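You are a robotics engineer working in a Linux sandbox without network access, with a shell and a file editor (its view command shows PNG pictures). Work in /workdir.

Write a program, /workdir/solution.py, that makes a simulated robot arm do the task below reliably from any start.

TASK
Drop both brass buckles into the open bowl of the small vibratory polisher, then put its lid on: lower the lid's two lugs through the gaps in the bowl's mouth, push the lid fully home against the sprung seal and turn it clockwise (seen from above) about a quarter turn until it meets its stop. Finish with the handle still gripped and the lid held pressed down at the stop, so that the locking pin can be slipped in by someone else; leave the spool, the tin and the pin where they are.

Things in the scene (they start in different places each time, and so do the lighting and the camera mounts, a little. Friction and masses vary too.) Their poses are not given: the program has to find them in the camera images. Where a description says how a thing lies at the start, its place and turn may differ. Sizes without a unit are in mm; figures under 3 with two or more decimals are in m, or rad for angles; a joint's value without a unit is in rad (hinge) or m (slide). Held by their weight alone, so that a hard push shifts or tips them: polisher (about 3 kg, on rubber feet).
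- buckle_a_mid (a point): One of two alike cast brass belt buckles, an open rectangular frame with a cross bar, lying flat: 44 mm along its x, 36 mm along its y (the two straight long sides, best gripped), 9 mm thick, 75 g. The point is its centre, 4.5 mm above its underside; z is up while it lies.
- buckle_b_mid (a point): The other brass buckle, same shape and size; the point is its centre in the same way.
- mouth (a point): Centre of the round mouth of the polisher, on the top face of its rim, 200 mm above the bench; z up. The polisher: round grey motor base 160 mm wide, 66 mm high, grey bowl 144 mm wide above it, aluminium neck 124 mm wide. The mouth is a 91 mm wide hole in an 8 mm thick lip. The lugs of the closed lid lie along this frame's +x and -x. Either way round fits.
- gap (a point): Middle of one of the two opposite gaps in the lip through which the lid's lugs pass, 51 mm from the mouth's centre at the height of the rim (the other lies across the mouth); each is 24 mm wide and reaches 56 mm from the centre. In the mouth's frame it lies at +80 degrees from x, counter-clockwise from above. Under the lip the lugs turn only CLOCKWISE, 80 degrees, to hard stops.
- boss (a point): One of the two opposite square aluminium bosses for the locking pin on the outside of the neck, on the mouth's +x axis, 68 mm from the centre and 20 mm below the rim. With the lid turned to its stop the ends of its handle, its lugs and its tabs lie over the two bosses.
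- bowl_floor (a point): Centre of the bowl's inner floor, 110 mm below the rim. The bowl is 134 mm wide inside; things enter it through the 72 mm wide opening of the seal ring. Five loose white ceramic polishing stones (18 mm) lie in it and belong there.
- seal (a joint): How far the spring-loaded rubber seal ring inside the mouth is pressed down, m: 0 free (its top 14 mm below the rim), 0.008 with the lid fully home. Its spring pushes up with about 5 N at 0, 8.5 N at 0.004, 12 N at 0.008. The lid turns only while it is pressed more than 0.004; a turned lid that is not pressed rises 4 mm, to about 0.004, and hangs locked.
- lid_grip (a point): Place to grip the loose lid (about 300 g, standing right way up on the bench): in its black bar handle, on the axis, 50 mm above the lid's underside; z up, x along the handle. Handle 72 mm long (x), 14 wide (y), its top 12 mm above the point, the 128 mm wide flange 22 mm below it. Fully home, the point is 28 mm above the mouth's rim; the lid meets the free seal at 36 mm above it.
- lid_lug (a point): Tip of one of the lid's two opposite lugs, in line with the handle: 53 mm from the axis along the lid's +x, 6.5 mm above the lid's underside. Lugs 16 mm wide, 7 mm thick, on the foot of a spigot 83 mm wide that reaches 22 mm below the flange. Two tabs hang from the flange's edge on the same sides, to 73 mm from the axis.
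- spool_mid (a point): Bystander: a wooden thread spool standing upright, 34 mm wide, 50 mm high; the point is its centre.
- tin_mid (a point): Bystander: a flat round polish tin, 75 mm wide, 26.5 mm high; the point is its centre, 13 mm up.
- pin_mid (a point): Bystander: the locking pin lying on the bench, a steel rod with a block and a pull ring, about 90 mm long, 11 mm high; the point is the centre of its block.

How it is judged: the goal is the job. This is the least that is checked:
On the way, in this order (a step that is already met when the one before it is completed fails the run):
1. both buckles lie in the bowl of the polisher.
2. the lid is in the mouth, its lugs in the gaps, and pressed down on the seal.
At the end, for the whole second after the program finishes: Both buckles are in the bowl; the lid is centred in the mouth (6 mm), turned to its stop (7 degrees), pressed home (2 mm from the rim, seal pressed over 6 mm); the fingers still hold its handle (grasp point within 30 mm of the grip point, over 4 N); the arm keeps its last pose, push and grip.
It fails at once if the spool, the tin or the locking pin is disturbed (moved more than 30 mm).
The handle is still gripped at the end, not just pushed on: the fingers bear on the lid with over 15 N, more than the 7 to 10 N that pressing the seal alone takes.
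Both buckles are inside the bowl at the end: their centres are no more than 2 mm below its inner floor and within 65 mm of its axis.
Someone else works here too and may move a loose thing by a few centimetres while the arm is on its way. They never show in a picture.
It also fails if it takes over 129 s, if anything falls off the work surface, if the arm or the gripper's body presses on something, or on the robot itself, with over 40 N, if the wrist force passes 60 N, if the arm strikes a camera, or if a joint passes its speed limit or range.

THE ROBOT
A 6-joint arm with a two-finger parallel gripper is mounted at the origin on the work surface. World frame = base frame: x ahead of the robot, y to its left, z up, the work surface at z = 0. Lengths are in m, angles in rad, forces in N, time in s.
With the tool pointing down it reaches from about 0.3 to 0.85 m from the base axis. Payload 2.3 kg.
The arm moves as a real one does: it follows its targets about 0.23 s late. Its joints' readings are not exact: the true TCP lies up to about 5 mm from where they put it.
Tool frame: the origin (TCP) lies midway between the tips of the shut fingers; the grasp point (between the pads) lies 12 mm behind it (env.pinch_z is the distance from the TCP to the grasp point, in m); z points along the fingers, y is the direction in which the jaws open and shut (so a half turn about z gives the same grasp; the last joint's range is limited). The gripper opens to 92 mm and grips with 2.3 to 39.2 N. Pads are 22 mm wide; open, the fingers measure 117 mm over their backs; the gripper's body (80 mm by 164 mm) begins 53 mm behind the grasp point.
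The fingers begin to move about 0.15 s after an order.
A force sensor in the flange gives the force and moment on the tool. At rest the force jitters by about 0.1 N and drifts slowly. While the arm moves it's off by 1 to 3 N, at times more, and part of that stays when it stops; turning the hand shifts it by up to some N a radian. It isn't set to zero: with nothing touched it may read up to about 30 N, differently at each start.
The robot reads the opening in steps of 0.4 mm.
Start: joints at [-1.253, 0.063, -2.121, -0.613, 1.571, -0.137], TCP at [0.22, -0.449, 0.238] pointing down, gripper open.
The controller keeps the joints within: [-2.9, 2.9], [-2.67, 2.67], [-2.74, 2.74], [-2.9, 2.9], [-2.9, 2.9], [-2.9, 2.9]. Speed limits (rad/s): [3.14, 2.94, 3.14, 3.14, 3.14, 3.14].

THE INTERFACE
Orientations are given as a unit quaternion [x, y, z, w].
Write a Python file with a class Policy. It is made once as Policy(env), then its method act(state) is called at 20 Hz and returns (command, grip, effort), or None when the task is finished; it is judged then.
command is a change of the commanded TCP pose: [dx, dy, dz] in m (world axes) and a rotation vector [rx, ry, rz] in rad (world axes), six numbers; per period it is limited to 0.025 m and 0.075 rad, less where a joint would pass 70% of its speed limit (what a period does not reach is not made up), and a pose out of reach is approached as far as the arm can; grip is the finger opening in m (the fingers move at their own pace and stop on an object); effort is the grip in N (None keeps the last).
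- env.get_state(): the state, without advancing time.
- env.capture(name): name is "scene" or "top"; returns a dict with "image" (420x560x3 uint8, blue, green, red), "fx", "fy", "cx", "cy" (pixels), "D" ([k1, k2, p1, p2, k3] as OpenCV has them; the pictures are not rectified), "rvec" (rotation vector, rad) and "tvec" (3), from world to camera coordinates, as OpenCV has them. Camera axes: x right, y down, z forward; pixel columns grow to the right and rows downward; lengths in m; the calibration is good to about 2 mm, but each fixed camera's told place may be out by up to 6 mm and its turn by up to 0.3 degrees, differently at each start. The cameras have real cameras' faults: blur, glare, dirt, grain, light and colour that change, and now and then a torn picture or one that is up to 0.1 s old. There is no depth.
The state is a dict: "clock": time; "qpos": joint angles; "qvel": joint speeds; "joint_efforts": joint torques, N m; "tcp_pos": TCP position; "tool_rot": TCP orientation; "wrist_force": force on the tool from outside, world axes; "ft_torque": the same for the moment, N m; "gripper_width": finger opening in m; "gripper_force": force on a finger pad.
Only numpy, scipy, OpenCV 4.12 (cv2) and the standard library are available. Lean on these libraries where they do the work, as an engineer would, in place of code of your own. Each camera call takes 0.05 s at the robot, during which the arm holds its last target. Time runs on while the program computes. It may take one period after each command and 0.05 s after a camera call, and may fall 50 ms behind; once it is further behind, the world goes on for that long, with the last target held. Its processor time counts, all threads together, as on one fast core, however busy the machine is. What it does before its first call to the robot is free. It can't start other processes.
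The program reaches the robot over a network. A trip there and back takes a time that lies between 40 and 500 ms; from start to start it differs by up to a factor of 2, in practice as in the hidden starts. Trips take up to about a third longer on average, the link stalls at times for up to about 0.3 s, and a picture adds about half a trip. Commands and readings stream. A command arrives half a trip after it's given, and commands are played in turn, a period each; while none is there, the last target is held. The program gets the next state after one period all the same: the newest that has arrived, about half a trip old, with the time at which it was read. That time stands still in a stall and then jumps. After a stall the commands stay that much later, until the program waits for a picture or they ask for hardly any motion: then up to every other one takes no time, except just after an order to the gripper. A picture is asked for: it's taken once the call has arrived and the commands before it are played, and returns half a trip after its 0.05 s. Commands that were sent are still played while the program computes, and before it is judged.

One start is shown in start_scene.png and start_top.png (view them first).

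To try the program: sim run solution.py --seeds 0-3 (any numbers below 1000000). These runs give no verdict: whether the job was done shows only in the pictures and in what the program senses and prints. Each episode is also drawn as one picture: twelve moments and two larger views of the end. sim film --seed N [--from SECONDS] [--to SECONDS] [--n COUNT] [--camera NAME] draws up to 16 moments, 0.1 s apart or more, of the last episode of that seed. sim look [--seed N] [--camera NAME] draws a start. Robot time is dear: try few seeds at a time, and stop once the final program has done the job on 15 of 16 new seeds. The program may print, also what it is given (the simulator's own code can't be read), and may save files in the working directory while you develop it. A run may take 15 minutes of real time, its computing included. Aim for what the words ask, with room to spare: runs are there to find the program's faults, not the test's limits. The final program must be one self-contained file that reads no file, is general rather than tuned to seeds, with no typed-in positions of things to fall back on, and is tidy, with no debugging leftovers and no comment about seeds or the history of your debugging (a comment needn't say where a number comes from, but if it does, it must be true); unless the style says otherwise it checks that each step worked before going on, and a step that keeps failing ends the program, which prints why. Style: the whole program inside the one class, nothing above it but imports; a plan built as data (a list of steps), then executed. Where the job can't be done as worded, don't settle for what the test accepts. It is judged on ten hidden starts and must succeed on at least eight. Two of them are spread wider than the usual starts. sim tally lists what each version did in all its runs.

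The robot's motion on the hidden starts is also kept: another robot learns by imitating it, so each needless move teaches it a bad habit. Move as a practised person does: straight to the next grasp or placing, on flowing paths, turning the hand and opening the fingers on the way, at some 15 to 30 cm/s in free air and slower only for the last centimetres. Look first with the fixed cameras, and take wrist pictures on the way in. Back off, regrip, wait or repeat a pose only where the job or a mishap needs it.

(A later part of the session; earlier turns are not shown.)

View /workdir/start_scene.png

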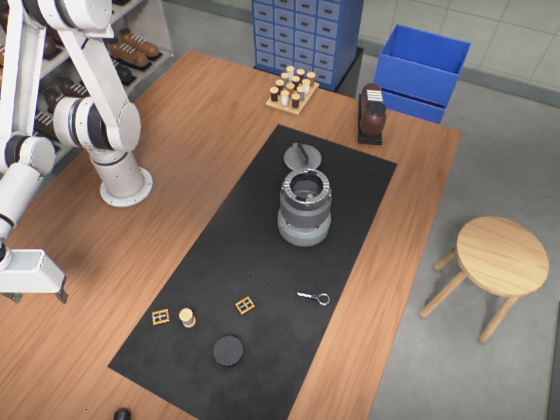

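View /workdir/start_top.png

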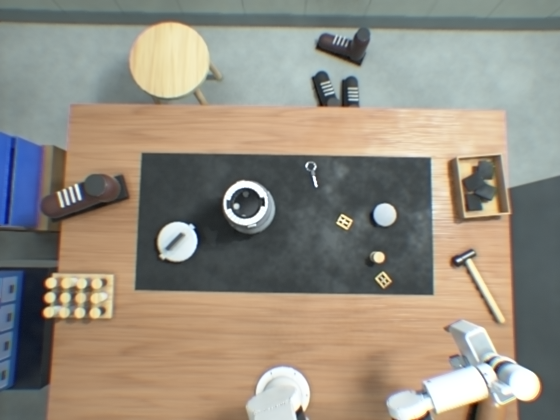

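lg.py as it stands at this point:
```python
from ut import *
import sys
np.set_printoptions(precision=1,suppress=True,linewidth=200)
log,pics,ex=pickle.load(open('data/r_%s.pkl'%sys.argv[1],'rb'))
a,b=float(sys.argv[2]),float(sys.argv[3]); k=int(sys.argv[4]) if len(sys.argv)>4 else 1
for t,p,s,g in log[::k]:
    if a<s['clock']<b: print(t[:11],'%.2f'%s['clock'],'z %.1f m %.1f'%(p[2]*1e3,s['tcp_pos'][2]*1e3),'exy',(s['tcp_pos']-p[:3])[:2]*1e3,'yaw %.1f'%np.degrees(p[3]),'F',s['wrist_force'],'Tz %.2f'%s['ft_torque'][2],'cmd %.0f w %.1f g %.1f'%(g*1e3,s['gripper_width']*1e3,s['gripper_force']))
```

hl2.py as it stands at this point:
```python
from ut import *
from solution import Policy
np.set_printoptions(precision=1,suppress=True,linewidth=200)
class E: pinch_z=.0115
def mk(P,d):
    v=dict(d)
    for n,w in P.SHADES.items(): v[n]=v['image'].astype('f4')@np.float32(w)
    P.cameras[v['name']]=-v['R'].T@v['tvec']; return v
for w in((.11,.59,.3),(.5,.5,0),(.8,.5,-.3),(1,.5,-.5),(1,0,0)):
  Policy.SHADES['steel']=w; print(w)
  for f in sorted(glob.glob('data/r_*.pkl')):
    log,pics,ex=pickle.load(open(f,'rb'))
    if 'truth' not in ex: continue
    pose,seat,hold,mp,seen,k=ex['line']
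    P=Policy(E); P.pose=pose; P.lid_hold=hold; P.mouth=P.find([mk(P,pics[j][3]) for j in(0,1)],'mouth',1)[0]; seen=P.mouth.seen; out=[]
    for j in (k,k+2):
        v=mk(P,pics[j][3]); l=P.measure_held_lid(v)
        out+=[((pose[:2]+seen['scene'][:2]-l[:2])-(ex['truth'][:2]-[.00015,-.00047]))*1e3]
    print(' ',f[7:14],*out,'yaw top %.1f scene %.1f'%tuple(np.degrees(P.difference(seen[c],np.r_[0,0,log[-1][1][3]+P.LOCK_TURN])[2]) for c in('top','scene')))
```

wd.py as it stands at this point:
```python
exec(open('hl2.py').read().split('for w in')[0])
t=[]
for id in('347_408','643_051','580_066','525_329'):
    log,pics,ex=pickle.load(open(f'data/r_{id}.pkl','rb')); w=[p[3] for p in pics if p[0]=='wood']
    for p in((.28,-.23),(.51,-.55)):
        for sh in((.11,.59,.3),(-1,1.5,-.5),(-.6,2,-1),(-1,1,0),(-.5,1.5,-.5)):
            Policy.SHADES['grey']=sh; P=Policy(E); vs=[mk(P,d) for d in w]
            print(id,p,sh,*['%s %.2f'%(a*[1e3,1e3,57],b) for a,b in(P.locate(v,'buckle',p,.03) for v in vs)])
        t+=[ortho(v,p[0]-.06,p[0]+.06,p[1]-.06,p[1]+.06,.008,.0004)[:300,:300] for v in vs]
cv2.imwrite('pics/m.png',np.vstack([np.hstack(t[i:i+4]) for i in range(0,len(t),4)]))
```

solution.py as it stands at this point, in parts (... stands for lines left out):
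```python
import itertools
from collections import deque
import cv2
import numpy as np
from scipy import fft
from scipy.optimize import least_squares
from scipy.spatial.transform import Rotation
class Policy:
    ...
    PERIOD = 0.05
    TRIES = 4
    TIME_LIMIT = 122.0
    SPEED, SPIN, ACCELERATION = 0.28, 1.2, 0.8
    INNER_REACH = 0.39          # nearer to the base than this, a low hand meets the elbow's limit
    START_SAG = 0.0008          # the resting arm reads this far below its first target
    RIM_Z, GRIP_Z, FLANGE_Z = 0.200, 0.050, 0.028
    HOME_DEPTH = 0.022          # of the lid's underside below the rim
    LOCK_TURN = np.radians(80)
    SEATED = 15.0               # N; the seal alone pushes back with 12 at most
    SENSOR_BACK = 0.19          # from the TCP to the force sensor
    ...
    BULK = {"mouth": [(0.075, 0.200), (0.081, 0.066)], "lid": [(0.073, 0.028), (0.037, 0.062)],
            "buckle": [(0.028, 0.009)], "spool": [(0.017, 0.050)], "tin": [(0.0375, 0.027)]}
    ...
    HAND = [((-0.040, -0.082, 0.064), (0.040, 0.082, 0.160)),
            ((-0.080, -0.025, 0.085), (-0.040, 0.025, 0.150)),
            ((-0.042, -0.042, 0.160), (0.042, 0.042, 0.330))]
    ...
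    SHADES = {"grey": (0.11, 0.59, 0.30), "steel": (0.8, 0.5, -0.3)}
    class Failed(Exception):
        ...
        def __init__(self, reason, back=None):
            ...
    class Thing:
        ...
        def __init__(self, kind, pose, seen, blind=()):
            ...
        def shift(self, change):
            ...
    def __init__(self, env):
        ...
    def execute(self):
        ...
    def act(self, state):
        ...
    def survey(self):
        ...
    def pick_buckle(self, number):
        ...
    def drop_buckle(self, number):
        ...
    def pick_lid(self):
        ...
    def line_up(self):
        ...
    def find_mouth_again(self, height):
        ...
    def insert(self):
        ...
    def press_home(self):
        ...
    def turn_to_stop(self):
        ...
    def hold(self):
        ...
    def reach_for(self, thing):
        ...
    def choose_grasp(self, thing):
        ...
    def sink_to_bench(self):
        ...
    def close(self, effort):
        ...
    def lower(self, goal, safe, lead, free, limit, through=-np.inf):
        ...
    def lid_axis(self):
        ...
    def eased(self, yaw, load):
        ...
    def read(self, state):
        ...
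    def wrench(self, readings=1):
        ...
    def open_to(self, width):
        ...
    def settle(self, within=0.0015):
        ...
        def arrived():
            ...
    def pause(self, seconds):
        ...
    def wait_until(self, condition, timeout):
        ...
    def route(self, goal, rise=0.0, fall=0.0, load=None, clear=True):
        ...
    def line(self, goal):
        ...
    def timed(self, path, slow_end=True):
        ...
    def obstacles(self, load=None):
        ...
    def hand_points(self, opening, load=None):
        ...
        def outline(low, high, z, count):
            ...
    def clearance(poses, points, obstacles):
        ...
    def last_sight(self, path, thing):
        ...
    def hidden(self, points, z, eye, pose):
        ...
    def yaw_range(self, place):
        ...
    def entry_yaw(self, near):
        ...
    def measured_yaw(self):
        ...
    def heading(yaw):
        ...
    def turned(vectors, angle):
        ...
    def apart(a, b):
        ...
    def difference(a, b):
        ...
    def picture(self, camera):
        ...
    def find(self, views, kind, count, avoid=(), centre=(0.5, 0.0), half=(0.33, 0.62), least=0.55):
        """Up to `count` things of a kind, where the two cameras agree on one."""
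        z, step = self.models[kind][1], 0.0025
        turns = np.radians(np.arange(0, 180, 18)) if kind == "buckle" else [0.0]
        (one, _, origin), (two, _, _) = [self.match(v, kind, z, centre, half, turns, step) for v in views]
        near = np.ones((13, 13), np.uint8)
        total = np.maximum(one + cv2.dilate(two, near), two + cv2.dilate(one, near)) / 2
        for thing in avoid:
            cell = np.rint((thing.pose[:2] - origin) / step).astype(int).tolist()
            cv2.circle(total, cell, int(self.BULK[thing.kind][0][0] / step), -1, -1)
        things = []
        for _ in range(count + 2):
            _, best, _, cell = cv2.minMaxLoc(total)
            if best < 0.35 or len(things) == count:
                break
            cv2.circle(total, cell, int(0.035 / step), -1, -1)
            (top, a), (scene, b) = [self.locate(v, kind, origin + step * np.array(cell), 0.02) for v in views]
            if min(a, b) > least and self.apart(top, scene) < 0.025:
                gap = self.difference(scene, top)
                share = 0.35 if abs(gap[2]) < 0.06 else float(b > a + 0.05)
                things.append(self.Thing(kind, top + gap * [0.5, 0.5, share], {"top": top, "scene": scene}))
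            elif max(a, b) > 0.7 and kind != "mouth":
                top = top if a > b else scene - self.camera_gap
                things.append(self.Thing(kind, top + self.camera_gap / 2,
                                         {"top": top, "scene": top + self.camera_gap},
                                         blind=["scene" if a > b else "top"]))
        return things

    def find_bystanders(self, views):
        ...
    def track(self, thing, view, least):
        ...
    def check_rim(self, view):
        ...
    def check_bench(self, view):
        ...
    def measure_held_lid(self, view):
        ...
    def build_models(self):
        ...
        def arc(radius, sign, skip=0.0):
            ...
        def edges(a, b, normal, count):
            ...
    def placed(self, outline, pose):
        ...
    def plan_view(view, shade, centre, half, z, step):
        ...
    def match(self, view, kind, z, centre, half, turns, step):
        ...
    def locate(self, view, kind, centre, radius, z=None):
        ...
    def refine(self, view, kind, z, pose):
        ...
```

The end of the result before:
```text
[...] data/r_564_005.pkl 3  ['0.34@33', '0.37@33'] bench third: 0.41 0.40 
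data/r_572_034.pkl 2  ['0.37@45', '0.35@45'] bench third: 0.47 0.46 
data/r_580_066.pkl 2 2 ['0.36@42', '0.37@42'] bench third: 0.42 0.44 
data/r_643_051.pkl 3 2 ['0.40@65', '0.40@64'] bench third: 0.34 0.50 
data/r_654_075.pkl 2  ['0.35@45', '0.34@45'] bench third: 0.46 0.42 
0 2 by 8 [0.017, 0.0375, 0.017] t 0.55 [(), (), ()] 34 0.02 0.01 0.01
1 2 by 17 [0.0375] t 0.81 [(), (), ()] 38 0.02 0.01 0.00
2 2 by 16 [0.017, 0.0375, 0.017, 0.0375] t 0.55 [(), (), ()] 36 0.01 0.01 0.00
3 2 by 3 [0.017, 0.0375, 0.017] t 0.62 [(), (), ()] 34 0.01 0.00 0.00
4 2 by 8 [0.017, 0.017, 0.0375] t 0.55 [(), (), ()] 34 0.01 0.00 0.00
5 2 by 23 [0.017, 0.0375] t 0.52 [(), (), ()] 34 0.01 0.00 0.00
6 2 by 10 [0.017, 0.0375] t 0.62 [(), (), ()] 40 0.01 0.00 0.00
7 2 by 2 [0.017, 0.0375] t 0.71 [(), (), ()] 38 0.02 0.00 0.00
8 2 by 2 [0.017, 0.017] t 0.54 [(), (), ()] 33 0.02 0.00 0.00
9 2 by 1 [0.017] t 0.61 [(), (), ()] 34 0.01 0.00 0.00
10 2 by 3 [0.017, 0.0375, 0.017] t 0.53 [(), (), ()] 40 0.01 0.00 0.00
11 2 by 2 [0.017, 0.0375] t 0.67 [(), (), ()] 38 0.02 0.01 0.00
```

```bash
cd /workdir; python3 - <<'E'
s=open('solution.py').read()
a='''            if min(a, b) > least and'''
s=s.replace(a,'''            if any(self.apart(top if a > b else scene, thing.pose) < 0.035 for thing in [*things, *avoid]):
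                continue
'''+a)
open('solution.py','w').write(s)
E
OMP_NUM_THREADS=1 python3 fp.py | head -9 | cut -c1-26; cat solution.py dbg_tail.py > dbg.py; sim run dbg.py --seeds 200-205,138,124 | grep -v drawn
```

```text
data/r_347_408.pkl 2 2 ['0
data/r_493_006.pkl 2  ['0.
data/r_505_123.pkl 2  [] b
data/r_525_329.pkl 2 2 ['0
data/r_564_005.pkl 2  ['0.
data/r_572_034.pkl 2  ['0.
data/r_580_066.pkl 2 2 ['0
data/r_643_051.pkl 2 2 ['0
data/r_654_075.pkl 2  ['0.
seed 200: ran (38.5 s, 0.5 s of it while the program computed)
  peaks (forces smoothed over 0.04 s; joint_speed as a share of its limit): {'wrist_N': 18.45, 'joint_speed': 0.46}
  printed:
    grasp buckle [0.536, -0.424, 0.002, -2.363, 0.0] (0.06999999999999999,) room 0.027
     look buckle scene False dist 0.06 z 0.10 t 3.3
     bench None -1.0 took 1.7
    id 579_074
    grasp buckle [0.708, -0.109, 0.001, -0.167, -0.175] (0.062,) room 0.017
     look buckle scene False dist 0.01 z 0.12 t 13.9
     bench None -1.0 took 0.8
    grasp lid [0.521, 0.314, 0.039, -0.991, 0.0] (0.056,) room 0.111
     look lid scene False dist 0.00 z 0.10 t 22.2
    miss [0.9 4.7] along -2.4
    Done: the lid is held home at its stop.
    survey 0.9 | pickfirstbuckle 6.9 | dropfirstbuckle 11.2 | picksecondbuckle 16.7 | dropsecondbuckle 20.1 | picklid 24.5 | linelidup 28.4 | insertlid 31.0 | presslidhome 32.5 | turnlid 35.9 | holdlid 36.9
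    end load [-3.3  -4.48 15.41  0.13  1.22 -0.38] home err -0.2 z-home -0.1 left -1.9 grip 39.31468069553375 q6 2.37
seed 201: ran (37.11 s, 0.45 s of it while the program computed)
  peaks (forces smoothed over 0.04 s; joint_speed as a share of its limit): {'wrist_N': 15.77, 'joint_speed': 0.48}
  printed:
    grasp buckle [0.368, -0.254, 0.002, -0.289, 0.0] (0.062,) room 0.016
     look buckle scene False dist 0.01 z 0.06 t 3.1
     bench None -1.0 took 1.6
    id 640_055
    grasp buckle [0.558, -0.109, -0.0, -0.453, 0.0] (0.062,) room 0.021
     look buckle scene False dist 0.00 z 0.06 t 12.4
     bench None -1.0 took 0.6
    grasp lid [0.437, 0.24, 0.039, 0.131, 0.0] (0.056,) room 0.107
     look lid scene False dist 0.00 z 0.10 t 20.1
    miss [-4.3  3.4] along -3.4
    'hold lid' failed: the lid is not bearing on its stop; going back to 'hold lid'
    'hold lid' failed: the lid is pressed with only 12 N; going back to 'hold lid'
    Done: the lid is held home at its stop.
    survey 0.9 | pickfirstbuckle 6.4 | dropfirstbuckle 10.1 | picksecondbuckle 14.6 | dropsecondbuckle 18.0 | picklid 22.2 | linelidup 25.6 | insertlid 28.0 | presslidhome 29.9 | turnlid 32.5 | holdlid 35.5
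    end load [-3.09 -5.19 14.93 -0.46 -0.09  0.77] home err -0.5 z-home -0.2 left 0.3 grip 39.29747700691223 q6 1.56
seed 202: ran (39.41 s, 0.52 s of it while the program computed)
  peaks (forces smoothed over 0.04 s; joint_speed as a share of its limit): {'wrist_N': 19.86, 'joint_speed': 0.43}
  printed:
    grasp buckle [0.61, -0.261, 0.002, -0.545, 0.0] (0.062,) room 0.015
     look buckle scene False dist 0.04 z 0.07 t 4.1
     bench None -1.0 took 1.8
    id 478_015
    grasp buckle [0.585, -0.17, -0.0, 0.96, 0.0] (0.062,) room 0.013
     look buckle scene False dist 0.01 z 0.16 t 13.9
     bench None -1.0 took 0.8
    grasp lid [0.434, 0.263, 0.039, 2.708, 0.0] (0.056,) room 0.112
     look lid scene False dist 0.01 z 0.10 t 23.0
    miss [-4.9 -2.8] along 3.7
    'hold lid' failed: the lid is not bearing on its stop; going back to 'hold lid'
    Done: the lid is held home at its stop.
    survey 1.1 | pickfirstbuckle 7.8 | dropfirstbuckle 11.5 | picksecondbuckle 16.9 | dropsecondbuckle 20.5 | picklid 25.5 | linelidup 29.0 | insertlid 31.7 | presslidhome 33.0 | turnlid 35.7 | holdlid 37.7
    end load [ 0.17  4.44 13.77 -0.6  -0.06  0.57] home err -0.5 z-home 0.1 left 0.3 grip 39.41109359264374 q6 2.30
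seed 203: ran (44.08 s, 0.52 s of it while the program computed)
  peaks (forces smoothed over 0.04 s; joint_speed as a share of its limit): {'wrist_N': 20.43, 'joint_speed': 0.48}; upsets: ['buckle_a was moved 23 mm at 4.5 s']
  printed:
    grasp buckle [0.52, -0.371, 0.002, -2.319, 0.0] (0.062,) room 0.078
     look buckle scene False dist 0.06 z 0.10 t 3.4
     bench None -1.0 took 1.8
    id 466_074
    grasp buckle [0.656, -0.292, -0.0, -2.177, 0.0] (0.062,) room 0.047
    The buckle has moved by 23 mm
     look buckle scene True dist 0.04 z 0.11 t 13.7
    grasp buckle [0.645, -0.272, -0.0, -2.185, 0.0] (0.062,) room 0.037
     bench None -1.0 took 0.7
    grasp lid [0.368, 0.301, 0.039, -0.972, 0.0] (0.056,) room 0.122
     look lid scene False dist 0.00 z 0.10 t 22.6
    The mouth has moved by 42 mm
     look mouth scene True dist 0.04 z 0.28 t 29.1
    'line lid up' failed: the polisher has been moved; going back to 'line lid up'
    miss [-3.7  1.5] along -1.8
    Done: the lid is held home at its stop.
    survey 1.0 | pickfirstbuckle 7.3 | dropfirstbuckle 11.3 | picksecondbuckle 16.5 | dropsecondbuckle 20.4 | picklid 25.1 | linelidup 34.6 | insertlid 37.2 | presslidhome 38.5 | turnlid 41.4 | holdlid 42.4
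    end load [-5.2  -5.19 17.37  0.19 -0.41  1.05] home err -0.6 z-home -0.1 left -0.3 grip 39.29293155670166 q6 2.33
seed 204: ran (33.97 s, 0.69 s of it while the program computed)
  peaks (forces smoothed over 0.04 s; joint_speed as a share of its limit): {'wrist_N': 18.78, 'joint_speed': 0.48}
  printed:
    grasp buckle [0.6, -0.343, 0.002, -2.579, 0.0] (0.062,) room 0.074
     look buckle scene False dist 0.07 z 0.10 t 3.2
     bench None -1.0 took 1.5
    id 568_085
    grasp buckle [0.442, -0.179, -0.0, -1.641, 0.0] (0.062,) room 0.108
     look buckle scene False dist 0.02 z 0.10 t 12.3
     bench None -1.0 took 0.5
    grasp lid [0.428, 0.319, 0.039, -0.719, 0.0] (0.056,) room 0.139
     look lid scene False dist 0.01 z 0.10 t 19.9
    miss [-3.3  9.1] along -6.2
    Done: the lid is held home at its stop.
    survey 0.7 | pickfirstbuckle 6.6 | dropfirstbuckle 10.3 | picksecondbuckle 14.7 | dropsecondbuckle 18.0 | picklid 22.0 | linelidup 25.4 | insertlid 27.7 | presslidhome 28.8 | turnlid 31.4 | holdlid 32.4
    end load [-4.74 -4.53 17.34 -0.17  0.21  0.38] home err -0.4 z-home -0.2 left 1.6 grip 39.07217502593994 q6 2.57
seed 205: ran (37.58 s, 0.55 s of it while the program computed)
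  peaks (forces smoothed over 0.04 s; joint_speed as a share of its limit): {'wrist_N': 18.84, 'joint_speed': 0.4}; upsets: ['buckle_a was moved 21 mm at 3.1 s']
  printed:
    grasp buckle [0.488, -0.296, 0.004, -1.216, -0.175] (0.062,) room 0.004
     look buckle scene False dist 0.01 z 0.06 t 3.6
     bench None -1.0 took 1.6
    id 559_050
    grasp buckle [0.561, -0.256, 0.003, -0.966, -0.349] (0.062,) room 0.003
    The buckle has moved by 21 mm
     look buckle scene True dist 0.02 z 0.06 t 12.4
    grasp buckle [0.556, -0.274, -0.0, -2.531, 0.0] (0.062,) room 0.008
     bench None -1.0 took 0.7
    grasp lid [0.546, 0.23, 0.039, 0.055, 0.0] (0.056,) room 0.118
     look lid scene False dist 0.01 z 0.10 t 22.7
    miss [-1.  0.] along -0.7
    Done: the lid is held home at its stop.
    survey 0.8 | pickfirstbuckle 6.8 | dropfirstbuckle 10.2 | picksecondbuckle 16.2 | dropsecondbuckle 19.6 | picklid 25.1 | linelidup 28.5 | insertlid 31.0 | presslidhome 32.1 | turnlid 35.0 | holdlid 36.0
    end load [-3.14 -4.79 16.82  0.07  0.79  0.5 ] home err -0.2 z-home -0.1 left -0.3 grip 39.31490421295166 q6 2.32
seed 138: ran (35.57 s, 1.99 s of it while the program computed)
  peaks (forces smoothed over 0.04 s; joint_speed as a share of its limit): {'wrist_N': 15.67, 'joint_speed': 0.3}
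  printed:
    grasp buckle [0.454, -0.256, 0.002, 0.176, 0.0] (0.062,) room 0.039
     look buckle scene False dist 0.02 z 0.07 t 4.2
     bench None -1.0 took 1.4
    id 514_155
    grasp buckle [0.565, -0.292, 0.001, 0.934, 0.175] (0.062,) room 0.019
     look buckle scene False dist 0.05 z 0.09 t 13.3
     bench None -1.0 took 0.5
    grasp lid [0.532, 0.336, 0.039, 2.161, 0.0] (0.056,) room 0.031
     look lid scene False dist 0.00 z 0.10 t 21.4
    miss [-1.2 -0.2] along 0.1
    Done: the lid is held home at its stop.
    survey 0.6 | pickfirstbuckle 7.3 | dropfirstbuckle 10.9 | picksecondbuckle 15.7 | dropsecondbuckle 19.4 | picklid 23.6 | linelidup 27.0 | insertlid 29.1 | presslidhome 30.1 | turnlid 33.0 | holdlid 34.0
    end load [-2.7   4.82 17.81 -0.97  0.74  0.54] home err -0.2 z-home 0.3 left -0.8 grip 39.30646598339081 q6 1.93
seed 124: ran (37.33 s, 0.58 s of it while the program computed)
  peaks (forces smoothed over 0.04 s; joint_speed as a share of its limit): {'wrist_N': 17.66, 'joint_speed': 0.47}
  printed:
    grasp buckle [0.55, -0.383, 0.002, 0.296, 0.0] (0.062,) room 0.016
     look buckle scene False dist 0.03 z 0.07 t 3.4
     bench None -1.0 took 1.5
    id 494_337
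    grasp buckle [0.553, -0.164, -0.0, -1.267, 0.0] (0.062,) room 0.037
     look buckle scene False dist 0.02 z 0.06 t 14.0
     bench None -1.0 took 0.6
    grasp lid [0.578, 0.125, 0.039, 0.322, 0.0] (0.056,) room 0.065
     look lid scene False dist 0.00 z 0.10 t 22.6
    miss [-11.2   6.1] along -7.7
    Done: the lid is held home at its stop.
    survey 0.8 | pickfirstbuckle 6.6 | dropfirstbuckle 11.3 | picksecondbuckle 16.3 | dropsecondbuckle 20.3 | picklid 24.6 | linelidup 28.0 | insertlid 30.5 | presslidhome 32.1 | turnlid 34.7 | holdlid 35.7
    end load [ 0.78 -5.92 16.43 -0.73  0.74  0.27] home err -0.2 z-home -0.2 left 0.1 grip 39.29740905761719 q6 1.75
8 run
```

```bash
cd /workdir; python3 lg.py 579_074 35 38 | cut -c1-110;echo; python3 lg.py 640_055 31.6 36 2| cut -c1-110; cat > ms.py <<'E'
exec(open('hl2.py').read().split('for w in')[0])
t=[]
for f in sorted(glob.glob('data/r_*.pkl')):
    log,pics,ex=pickle.load(open(f,'rb')); P=Policy(E); vs=[mk(P,p[3]) for p in pics[:2]]; m=P.find(vs,'mouth',1)[0]; print(f[7:14],end=' ')
    for p in pics[2:]:
        if p[0][:4] in('drop','line') and p[3]['name']=='scene':
            v=mk(P,p[3]); a,s=P.locate(v,'mouth',m.seen['scene'],.012); b,u=P.locate(v,'mouth',m.seen['scene'],.07)
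            print(p[0][:4],'%.2f@%.1f %.2f@%.0f |'%(s,P.apart(a,m.seen['scene'])*1e3,u,P.apart(b,m.seen['scene'])*1e3),end=' ')
    print()
log,pics,ex=pickle.load(open('data/r_559_050.pkl','rb')); P=Policy(E); vs=[mk(P,p[3]) for p in pics[:2]]; it=iter(vs); P.picture=lambda c:next(it); P.start=np.array([.22,-.449,.238,-1.116,0]); P.pose=P.start.copy(); list(P.survey())
c=P.buckles[0].pose; d=P.camera_gap/2; im=ortho(vs[1],c[0]-.15+d[0],c[0]+.15+d[0],c[1]-.15+d[1],c[1]+.15+d[1],.005,.0005).copy()
for x,y,r,h in P.obstacles(): cv2.circle(im,(int((c[1]+.15-y)/.0005),int((c[0]+.15-x)/.0005)),int(r/.0005),(0,0,255),1)
cv2.imwrite('pics/m.png',im)
E
python3 ms.py
```

View /workdir/pics/m.png

```text
turn lid 35.02 z 213.4 m 216.4 exy [2.7 0.8] yaw -30.2 F [ 6.1 21.3 33.3] Tz -0.14 cmd 0 w 13.8 g 39.1
turn lid 35.05 z 213.4 m 216.4 exy [2.7 0.8] yaw -30.2 F [ 6.1 21.3 33.3] Tz -0.14 cmd 0 w 13.8 g 39.1
turn lid 35.12 z 213.4 m 216.4 exy [2.7 0.7] yaw -30.2 F [ 6.1 22.1 32.7] Tz -0.17 cmd 0 w 13.8 g 39.1
turn lid 35.17 z 213.4 m 216.4 exy [2.7 0.7] yaw -30.5 F [ 5.9 21.2 32.4] Tz -0.10 cmd 0 w 13.8 g 39.1
turn lid 35.22 z 213.4 m 216.4 exy [2.7 0.6] yaw -30.8 F [ 5.1 20.1 33. ] Tz 0.03 cmd 0 w 13.8 g 39.1
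turn lid 35.27 z 213.4 m 216.3 exy [2.6 0.4] yaw -31.2 F [ 4.8 19.1 33.9] Tz 0.11 cmd 0 w 13.8 g 39.2
turn lid 35.33 z 213.4 m 216.3 exy [2.6 0.3] yaw -31.5 F [ 4.  19.  34.1] Tz 0.17 cmd 0 w 13.8 g 39.3
turn lid 35.38 z 213.4 m 216.3 exy [2.6 0.2] yaw -31.9 F [ 4.2 18.3 34. ] Tz 0.22 cmd 0 w 13.8 g 39.3
turn lid 35.42 z 213.4 m 216.3 exy [2.6 0.2] yaw -32.2 F [ 3.8 18.6 34.4] Tz 0.22 cmd 0 w 13.8 g 39.3
turn lid 35.45 z 213.4 m 216.3 exy [2.6 0.2] yaw -32.2 F [ 3.7 18.7 33.8] Tz 0.21 cmd 0 w 13.8 g 39.3
turn lid 35.52 z 213.4 m 216.3 exy [2.6 0.1] yaw -32.3 F [ 3.  19.2 33.8] Tz 0.22 cmd 0 w 13.8 g 39.3
turn lid 35.58 z 213.4 m 216.3 exy [2.6 0.1] yaw -32.4 F [ 2.8 18.9 34. ] Tz 0.22 cmd 0 w 13.8 g 39.4
turn lid 35.62 z 213.4 m 216.3 exy [2.6 0.1] yaw -32.4 F [ 2.9 18.6 33.7] Tz 0.24 cmd 0 w 13.8 g 39.4
turn lid 35.67 z 213.4 m 216.2 exy [2.6 0.1] yaw -32.5 F [ 2.6 18.5 34.1] Tz 0.25 cmd 0 w 13.8 g 39.4
turn lid 35.72 z 213.4 m 216.2 exy [2.6 0.1] yaw -32.6 F [ 2.7 18.1 34.3] Tz 0.28 cmd 0 w 13.8 g 39.4
turn lid 35.76 z 213.4 m 216.2 exy [2.6 0. ] yaw -32.8 F [ 2.6 17.6 34.6] Tz 0.32 cmd 0 w 13.8 g 39.5
turn lid 35.83 z 213.4 m 216.2 exy [ 2.5 -0.1] yaw -31.7 F [ 2.2 17.4 34.9] Tz 0.37 cmd 0 w 13.8 g 39.6
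hold lid 35.87 z 213.4 m 216.2 exy [ 2.5 -0.2] yaw -31.7 F [ 1.5 17.8 35.1] Tz 0.38 cmd 0 w 13.8 g 39.6
hold lid 35.90 z 213.4 m 216.2 exy [ 2.6 -0.2] yaw -31.7 F [ 0.9 17.5 35.8] Tz 0.40 cmd 0 w 13.8 g 39.7
hold lid 35.96 z 213.4 m 216.2 exy [ 2.6 -0.3] yaw -31.7 F [ 0.5 17.  35.5] Tz 0.44 cmd 0 w 13.8 g 39.8
hold lid 36.02 z 213.4 m 216.2 exy [ 2.6 -0.4] yaw -31.7 F [ 0.6 16.5 36.2] Tz 0.50 cmd 0 w 13.8 g 39.9
hold lid 36.08 z 213.4 m 216.2 exy [ 2.6 -0.4] yaw -31.7 F [-0.  16.2 36. ] Tz 0.52 cmd 0 w 13.8 g 40.0
hold lid 36.12 z 213.4 m 216.2 exy [ 2.7 -0.4] yaw -31.7 F [ 1.  15.9 35.8] Tz 0.34 cmd 0 w 13.8 g 39.7
hold lid 36.17 z 213.4 m 216.2 exy [ 2.7 -0.4] yaw -31.7 F [ 1.  16.2 35.6] Tz 0.38 cmd 0 w 14.2 g 39.8
hold lid 36.21 z 213.4 m 216.2 exy [ 2.7 -0.3] yaw -31.7 F [ 1.2 16.  35.4] Tz 0.41 cmd 0 w 14.2 g 39.8
hold lid 36.26 z 213.4 m 216.2 exy [ 2.8 -0.3] yaw -31.7 F [ 1.5 16.5 35.6] Tz 0.44 cmd 0 w 14.2 g 39.9
hold lid 36.31 z 213.4 m 216.2 exy [ 2.8 -0.3] yaw -31.7 F [ 1.4 16.  35.4] Tz 0.42 cmd 0 w 14.2 g 39.9
hold lid 36.38 z 213.4 m 216.2 exy [ 2.8 -0.2] yaw -31.7 F [ 1.1 16.1 35.9] Tz 0.36 cmd 0 w 14.2 g 39.7
hold lid 36.42 z 213.4 m 216.2 exy [ 2.9 -0.2] yaw -31.7 F [ 0.8 16.1 35.7] Tz 0.32 cmd 0 w 13.8 g 39.6
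hold lid 36.48 z 213.4 m 216.2 exy [ 2.9 -0.2] yaw -31.7 F [ 1.1 17.  35.9] Tz 0.27 cmd 0 w 13.8 g 39.5
hold lid 36.52 z 213.4 m 216.2 exy [ 2.9 -0.2] yaw -31.7 F [ 1.3 17.  35.6] Tz 0.24 cmd 0 w 13.8 g 39.5
hold lid 36.57 z 213.4 m 216.2 exy [ 2.8 -0.2] yaw -31.7 F [ 2.  17.2 35.4] Tz 0.24 cmd 0 w 13.8 g 39.4
hold lid 36.58 z 213.4 m 216.2 exy [ 2.9 -0.1] yaw -31.7 F [ 2.2 17.1 35.2] Tz 0.24 cmd 0 w 13.8 g 39.4
hold lid 36.62 z 213.4 m 216.2 exy [ 2.9 -0.1] yaw -32.6 F [ 2.6 17.  35.3] Tz 0.23 cmd 0 w 13.8 g 39.4
hold lid 36.73 z 213.4 m 216.2 exy [ 2.8 -0.1] yaw -32.6 F [ 3.2 17.5 34.9] Tz 0.21 cmd 0 w 13.8 g 39.3
hold lid 36.77 z 213.4 m 216.2 exy [ 2.8 -0.1] yaw -32.6 F [ 3.4 17.8 34.8] Tz 0.21 cmd 0 w 13.8 g 39.3
hold lid 36.79 z 213.4 m 216.2 exy [ 2.8 -0.1] yaw -32.6 F [ 3.6 17.6 34.4] Tz 0.21 cmd 0 w 13.8 g 39.3
hold lid 36.88 z 213.4 m 216.2 exy [ 2.8 -0.1] yaw -32.6 F [ 3.8 17.8 34.2] Tz 0.20 cmd 0 w 13.8 g 39.3

turn lid 31.67 z 213.1 m 216.0 exy [1.1 1.8] yaw 11.7 F [-0.6  4.8 14.7] Tz 0.18 cmd 0 w 13.8 g 39.0
turn lid 31.80 z 213.1 m 215.9 exy [1.2 1.8] yaw 10.1 F [-1.6  5.1 13.4] Tz 0.21 cmd 0 w 13.8 g 39.0
turn lid 31.90 z 213.1 m 215.9 exy [1.4 1.8] yaw 8.9 F [-0.7  5.4 13.3] Tz 0.22 cmd 0 w 13.8 g 39.0
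turn lid 31.97 z 213.1 m 215.9 exy [1.4 1.5] yaw 8.0 F [-1.   4.1 13.6] Tz 0.24 cmd 0 w 13.8 g 39.0
turn lid 32.09 z 213.1 m 215.9 exy [1.6 1. ] yaw 7.6 F [-0.6  3.8 12.4] Tz 0.25 cmd 0 w 13.8 g 39.0
turn lid 32.20 z 213.1 m 215.9 exy [1.7 0.7] yaw 7.6 F [ 0.2  4.9 13. ] Tz 0.26 cmd 0 w 13.8 g 39.0
turn lid 32.29 z 213.1 m 215.9 exy [1.7 0.5] yaw 7.6 F [ 1.2  4.  12.7] Tz 0.26 cmd 0 w 13.8 g 39.0
turn lid 32.40 z 213.1 m 215.9 exy [ 1.8 -0. ] yaw 9.7 F [ 1.6  2.8 12.3] Tz 0.52 cmd 0 w 13.8 g 39.1
hold lid 32.50 z 213.1 m 215.9 exy [ 1.8 -0.8] yaw 9.7 F [ 1.8  0.8 12.9] Tz 0.66 cmd 0 w 13.8 g 39.3
hold lid 32.61 z 213.1 m 215.9 exy [ 1.8 -1.3] yaw 9.7 F [ 0.5 -0.4 12.8] Tz 0.74 cmd 0 w 13.8 g 39.4
hold lid 32.67 z 213.1 m 215.9 exy [ 1.8 -1.5] yaw 9.7 F [ 0.7 -0.8 13.2] Tz 0.76 cmd 0 w 13.8 g 39.4
hold lid 32.79 z 213.1 m 215.9 exy [ 1.8 -1.6] yaw 9.7 F [ 0.4 -1.  12.7] Tz 0.78 cmd 0 w 13.8 g 39.5
hold lid 32.89 z 213.1 m 215.9 exy [ 1.9 -1.6] yaw 9.7 F [ 0.3 -0.6 13.1] Tz 0.60 cmd 0 w 13.8 g 39.2
hold lid 32.96 z 213.1 m 216.0 exy [ 1.9 -1.5] yaw 9.7 F [-0.3 -0.4 13.5] Tz 0.35 cmd 0 w 13.8 g 39.0
hold lid 33.11 z 213.1 m 216.0 exy [ 1.9 -1.3] yaw 8.3 F [-0.3  2.  13.7] Tz 0.07 cmd 0 w 13.8 g 39.0
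hold lid 33.21 z 213.1 m 216.0 exy [ 1.9 -1.2] yaw 8.3 F [ 0.1  2.4 13.6] Tz 0.04 cmd 0 w 13.8 g 39.0
hold lid 33.31 z 213.1 m 216.0 exy [ 1.9 -1.2] yaw 8.3 F [ 0.   3.  13.5] Tz 0.03 cmd 0 w 13.8 g 39.0
hold lid 33.40 z 213.1 m 216.0 exy [ 1.9 -1.2] yaw 8.3 F [-0.   2.8 13.2] Tz 0.02 cmd 0 w 13.8 g 39.0
hold lid 33.50 z 213.1 m 216.0 exy [ 1.9 -1.2] yaw 8.3 F [ 0.1  2.5 13.5] Tz 0.23 cmd 0 w 13.8 g 39.0
hold lid 33.60 z 213.1 m 216.0 exy [ 1.9 -1.2] yaw 8.3 F [ 0.8  2.  12. ] Tz 0.55 cmd 0 w 13.8 g 39.1
hold lid 33.69 z 213.1 m 216.0 exy [ 1.9 -1.2] yaw 8.3 F [ 0.6  0.9 11.7] Tz 0.64 cmd 0 w 13.8 g 39.2
hold lid 33.79 z 213.1 m 216.0 exy [ 1.9 -1.3] yaw 8.3 F [ 0.5  0.8 12.2] Tz 0.67 cmd 0 w 13.8 g 39.3
hold lid 33.90 z 213.1 m 216.0 exy [ 1.9 -1.3] yaw 8.3 F [ 0.5  0.4 12.3] Tz 0.67 cmd 0 w 13.8 g 39.3
hold lid 33.99 z 213.1 m 216.0 exy [ 1.9 -1.3] yaw 8.3 F [ 0.4  0.4 12.1] Tz 0.68 cmd 0 w 13.8 g 39.3
hold lid 34.11 z 213.1 m 216.0 exy [ 1.9 -1.3] yaw 8.3 F [ 0.6  0.3 12.2] Tz 0.68 cmd 0 w 13.8 g 39.3
hold lid 34.19 z 213.1 m 216.0 exy [ 1.9 -1.3] yaw 8.3 F [ 0.5  0.2 12.2] Tz 0.69 cmd 0 w 13.8 g 39.3
hold lid 34.29 z 213.1 m 216.0 exy [ 1.9 -1.3] yaw 8.3 F [ 0.6  0.5 12.1] Tz 0.69 cmd 0 w 13.8 g 39.3
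hold lid 34.38 z 213.1 m 216.0 exy [ 1.9 -1.3] yaw 8.3 F [ 0.7  0.4 11.9] Tz 0.69 cmd 0 w 13.8 g 39.3
hold lid 34.49 z 212.3 m 216.0 exy [ 1.9 -1.3] yaw 8.3 F [ 0.6  0.2 12. ] Tz 0.69 cmd 0 w 13.8 g 39.3
hold lid 34.60 z 212.3 m 216.0 exy [ 1.9 -1.3] yaw 8.3 F [ 0.4  0.2 12.1] Tz 0.69 cmd 0 w 13.8 g 39.3
hold lid 34.66 z 212.3 m 216.0 exy [ 1.9 -1.3] yaw 8.3 F [ 0.5  0.3 12.2] Tz 0.69 cmd 0 w 13.8 g 39.3
hold lid 34.81 z 212.3 m 216.0 exy [ 1.9 -1.3] yaw 8.3 F [ 0.8  0.2 12.2] Tz 0.69 cmd 0 w 13.8 g 39.3
hold lid 34.86 z 212.3 m 216.0 exy [ 1.9 -1.3] yaw 8.3 F [ 0.6  0.2 12.7] Tz 0.69 cmd 0 w 13.8 g 39.3
hold lid 34.96 z 212.3 m 215.9 exy [ 2.1 -1.3] yaw 8.3 F [-1.5  0.3 14.1] Tz 0.70 cmd 0 w 13.8 g 39.3
hold lid 35.09 z 212.3 m 215.9 exy [ 2.2 -1.3] yaw 8.3 F [-1.8 -0.  14.9] Tz 0.69 cmd 0 w 13.8 g 39.3
hold lid 35.20 z 212.3 m 215.9 exy [ 2.2 -1.3] yaw 8.3 F [-2.3  0.1 15.1] Tz 0.69 cmd 0 w 13.8 g 39.3
hold lid 35.31 z 212.3 m 215.9 exy [ 2.3 -1.2] yaw 8.3 F [-2.4  0.1 15.1] Tz 0.70 cmd 0 w 13.8 g 39.3
hold lid 35.38 z 212.3 m 215.9 exy [ 2.3 -1.2] yaw 8.3 F [-2.5  0.1 15.1] Tz 0.69 cmd 0 w 13.8 g 39.3
hold lid 35.47 z 212.3 m 215.9 exy [ 2.3 -1.2] yaw 8.3 F [-2.3  0.2 14.8] Tz 0.69 cmd 0 w 13.8 g 39.3
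347_408 line 0.62@0.5 0.62@1 | 
466_074 drop 0.72@0.0 0.72@0 | drop 0.72@0.1 0.72@0 | line 0.48@0.2 0.49@42 | line 0.96@0.4 0.96@0 | line 0.49@0.2 0.49@0 | 
478_015 drop 0.72@0.5 0.72@0 | drop 0.71@0.8 0.71@1 | line 0.55@1.2 0.55@1 | 
493_006 drop 0.74@0.1 0.74@0 | drop 0.79@0.1 0.79@0 | line 0.50@0.1 0.50@0 | line 0.51@0.1 0.51@0 | 
494_337 drop 0.80@0.4 0.80@0 | drop 0.85@0.3 0.85@0 | line 0.65@0.1 0.65@0 | 
505_123 drop 0.83@0.1 0.83@0 | drop 0.79@0.3 0.79@0 | drop 0.81@0.5 0.81@0 | drop 0.83@0.2 0.83@0 | drop 0.84@0.3 0.84@0 | drop 0.81@0.2 0.81@0 | drop 0.85@0.2 0.85@0 | 
514_155 drop 0.77@0.1 0.77@0 | drop 0.82@0.1 0.82@0 | line 0.63@0.1 0.63@0 | 
525_329 line 0.60@0.3 0.60@0 | 
559_050 drop 0.90@0.1 0.90@0 | drop 0.78@0.2 0.78@0 | line 0.52@0.5 0.52@0 | 
564_005 drop 0.66@0.3 0.66@0 | drop 0.64@0.1 0.64@0 | line 0.46@0.7 0.46@1 | line 0.43@0.7 0.43@1 | 
568_085 drop 0.73@0.2 0.73@0 | drop 0.81@0.1 0.81@0 | line 0.47@0.2 0.47@0 | 
572_034 drop 0.74@0.2 0.74@0 | drop 0.58@0.4 0.58@0 | line 0.51@0.5 0.51@1 | line 0.50@0.5 0.50@0 | 
579_074 drop 0.73@0.5 0.73@0 | drop 0.72@0.2 0.72@0 | line 0.45@0.3 0.45@0 | 
580_066 line 0.52@0.3 0.52@0 | line 0.97@0.1 0.97@0 | line 0.53@0.3 0.53@0 | 
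640_055 drop 0.71@0.2 0.71@0 | drop 0.69@0.3 0.69@0 | line 0.57@0.1 0.57@0 | 
643_051 line 0.61@1.0 0.61@1 | 
654_075 drop 0.93@0.3 0.93@0 | drop 0.81@0.1 0.81@0 | line 0.50@0.2 0.50@0 | line 0.49@0.2 0.49@0 |
```

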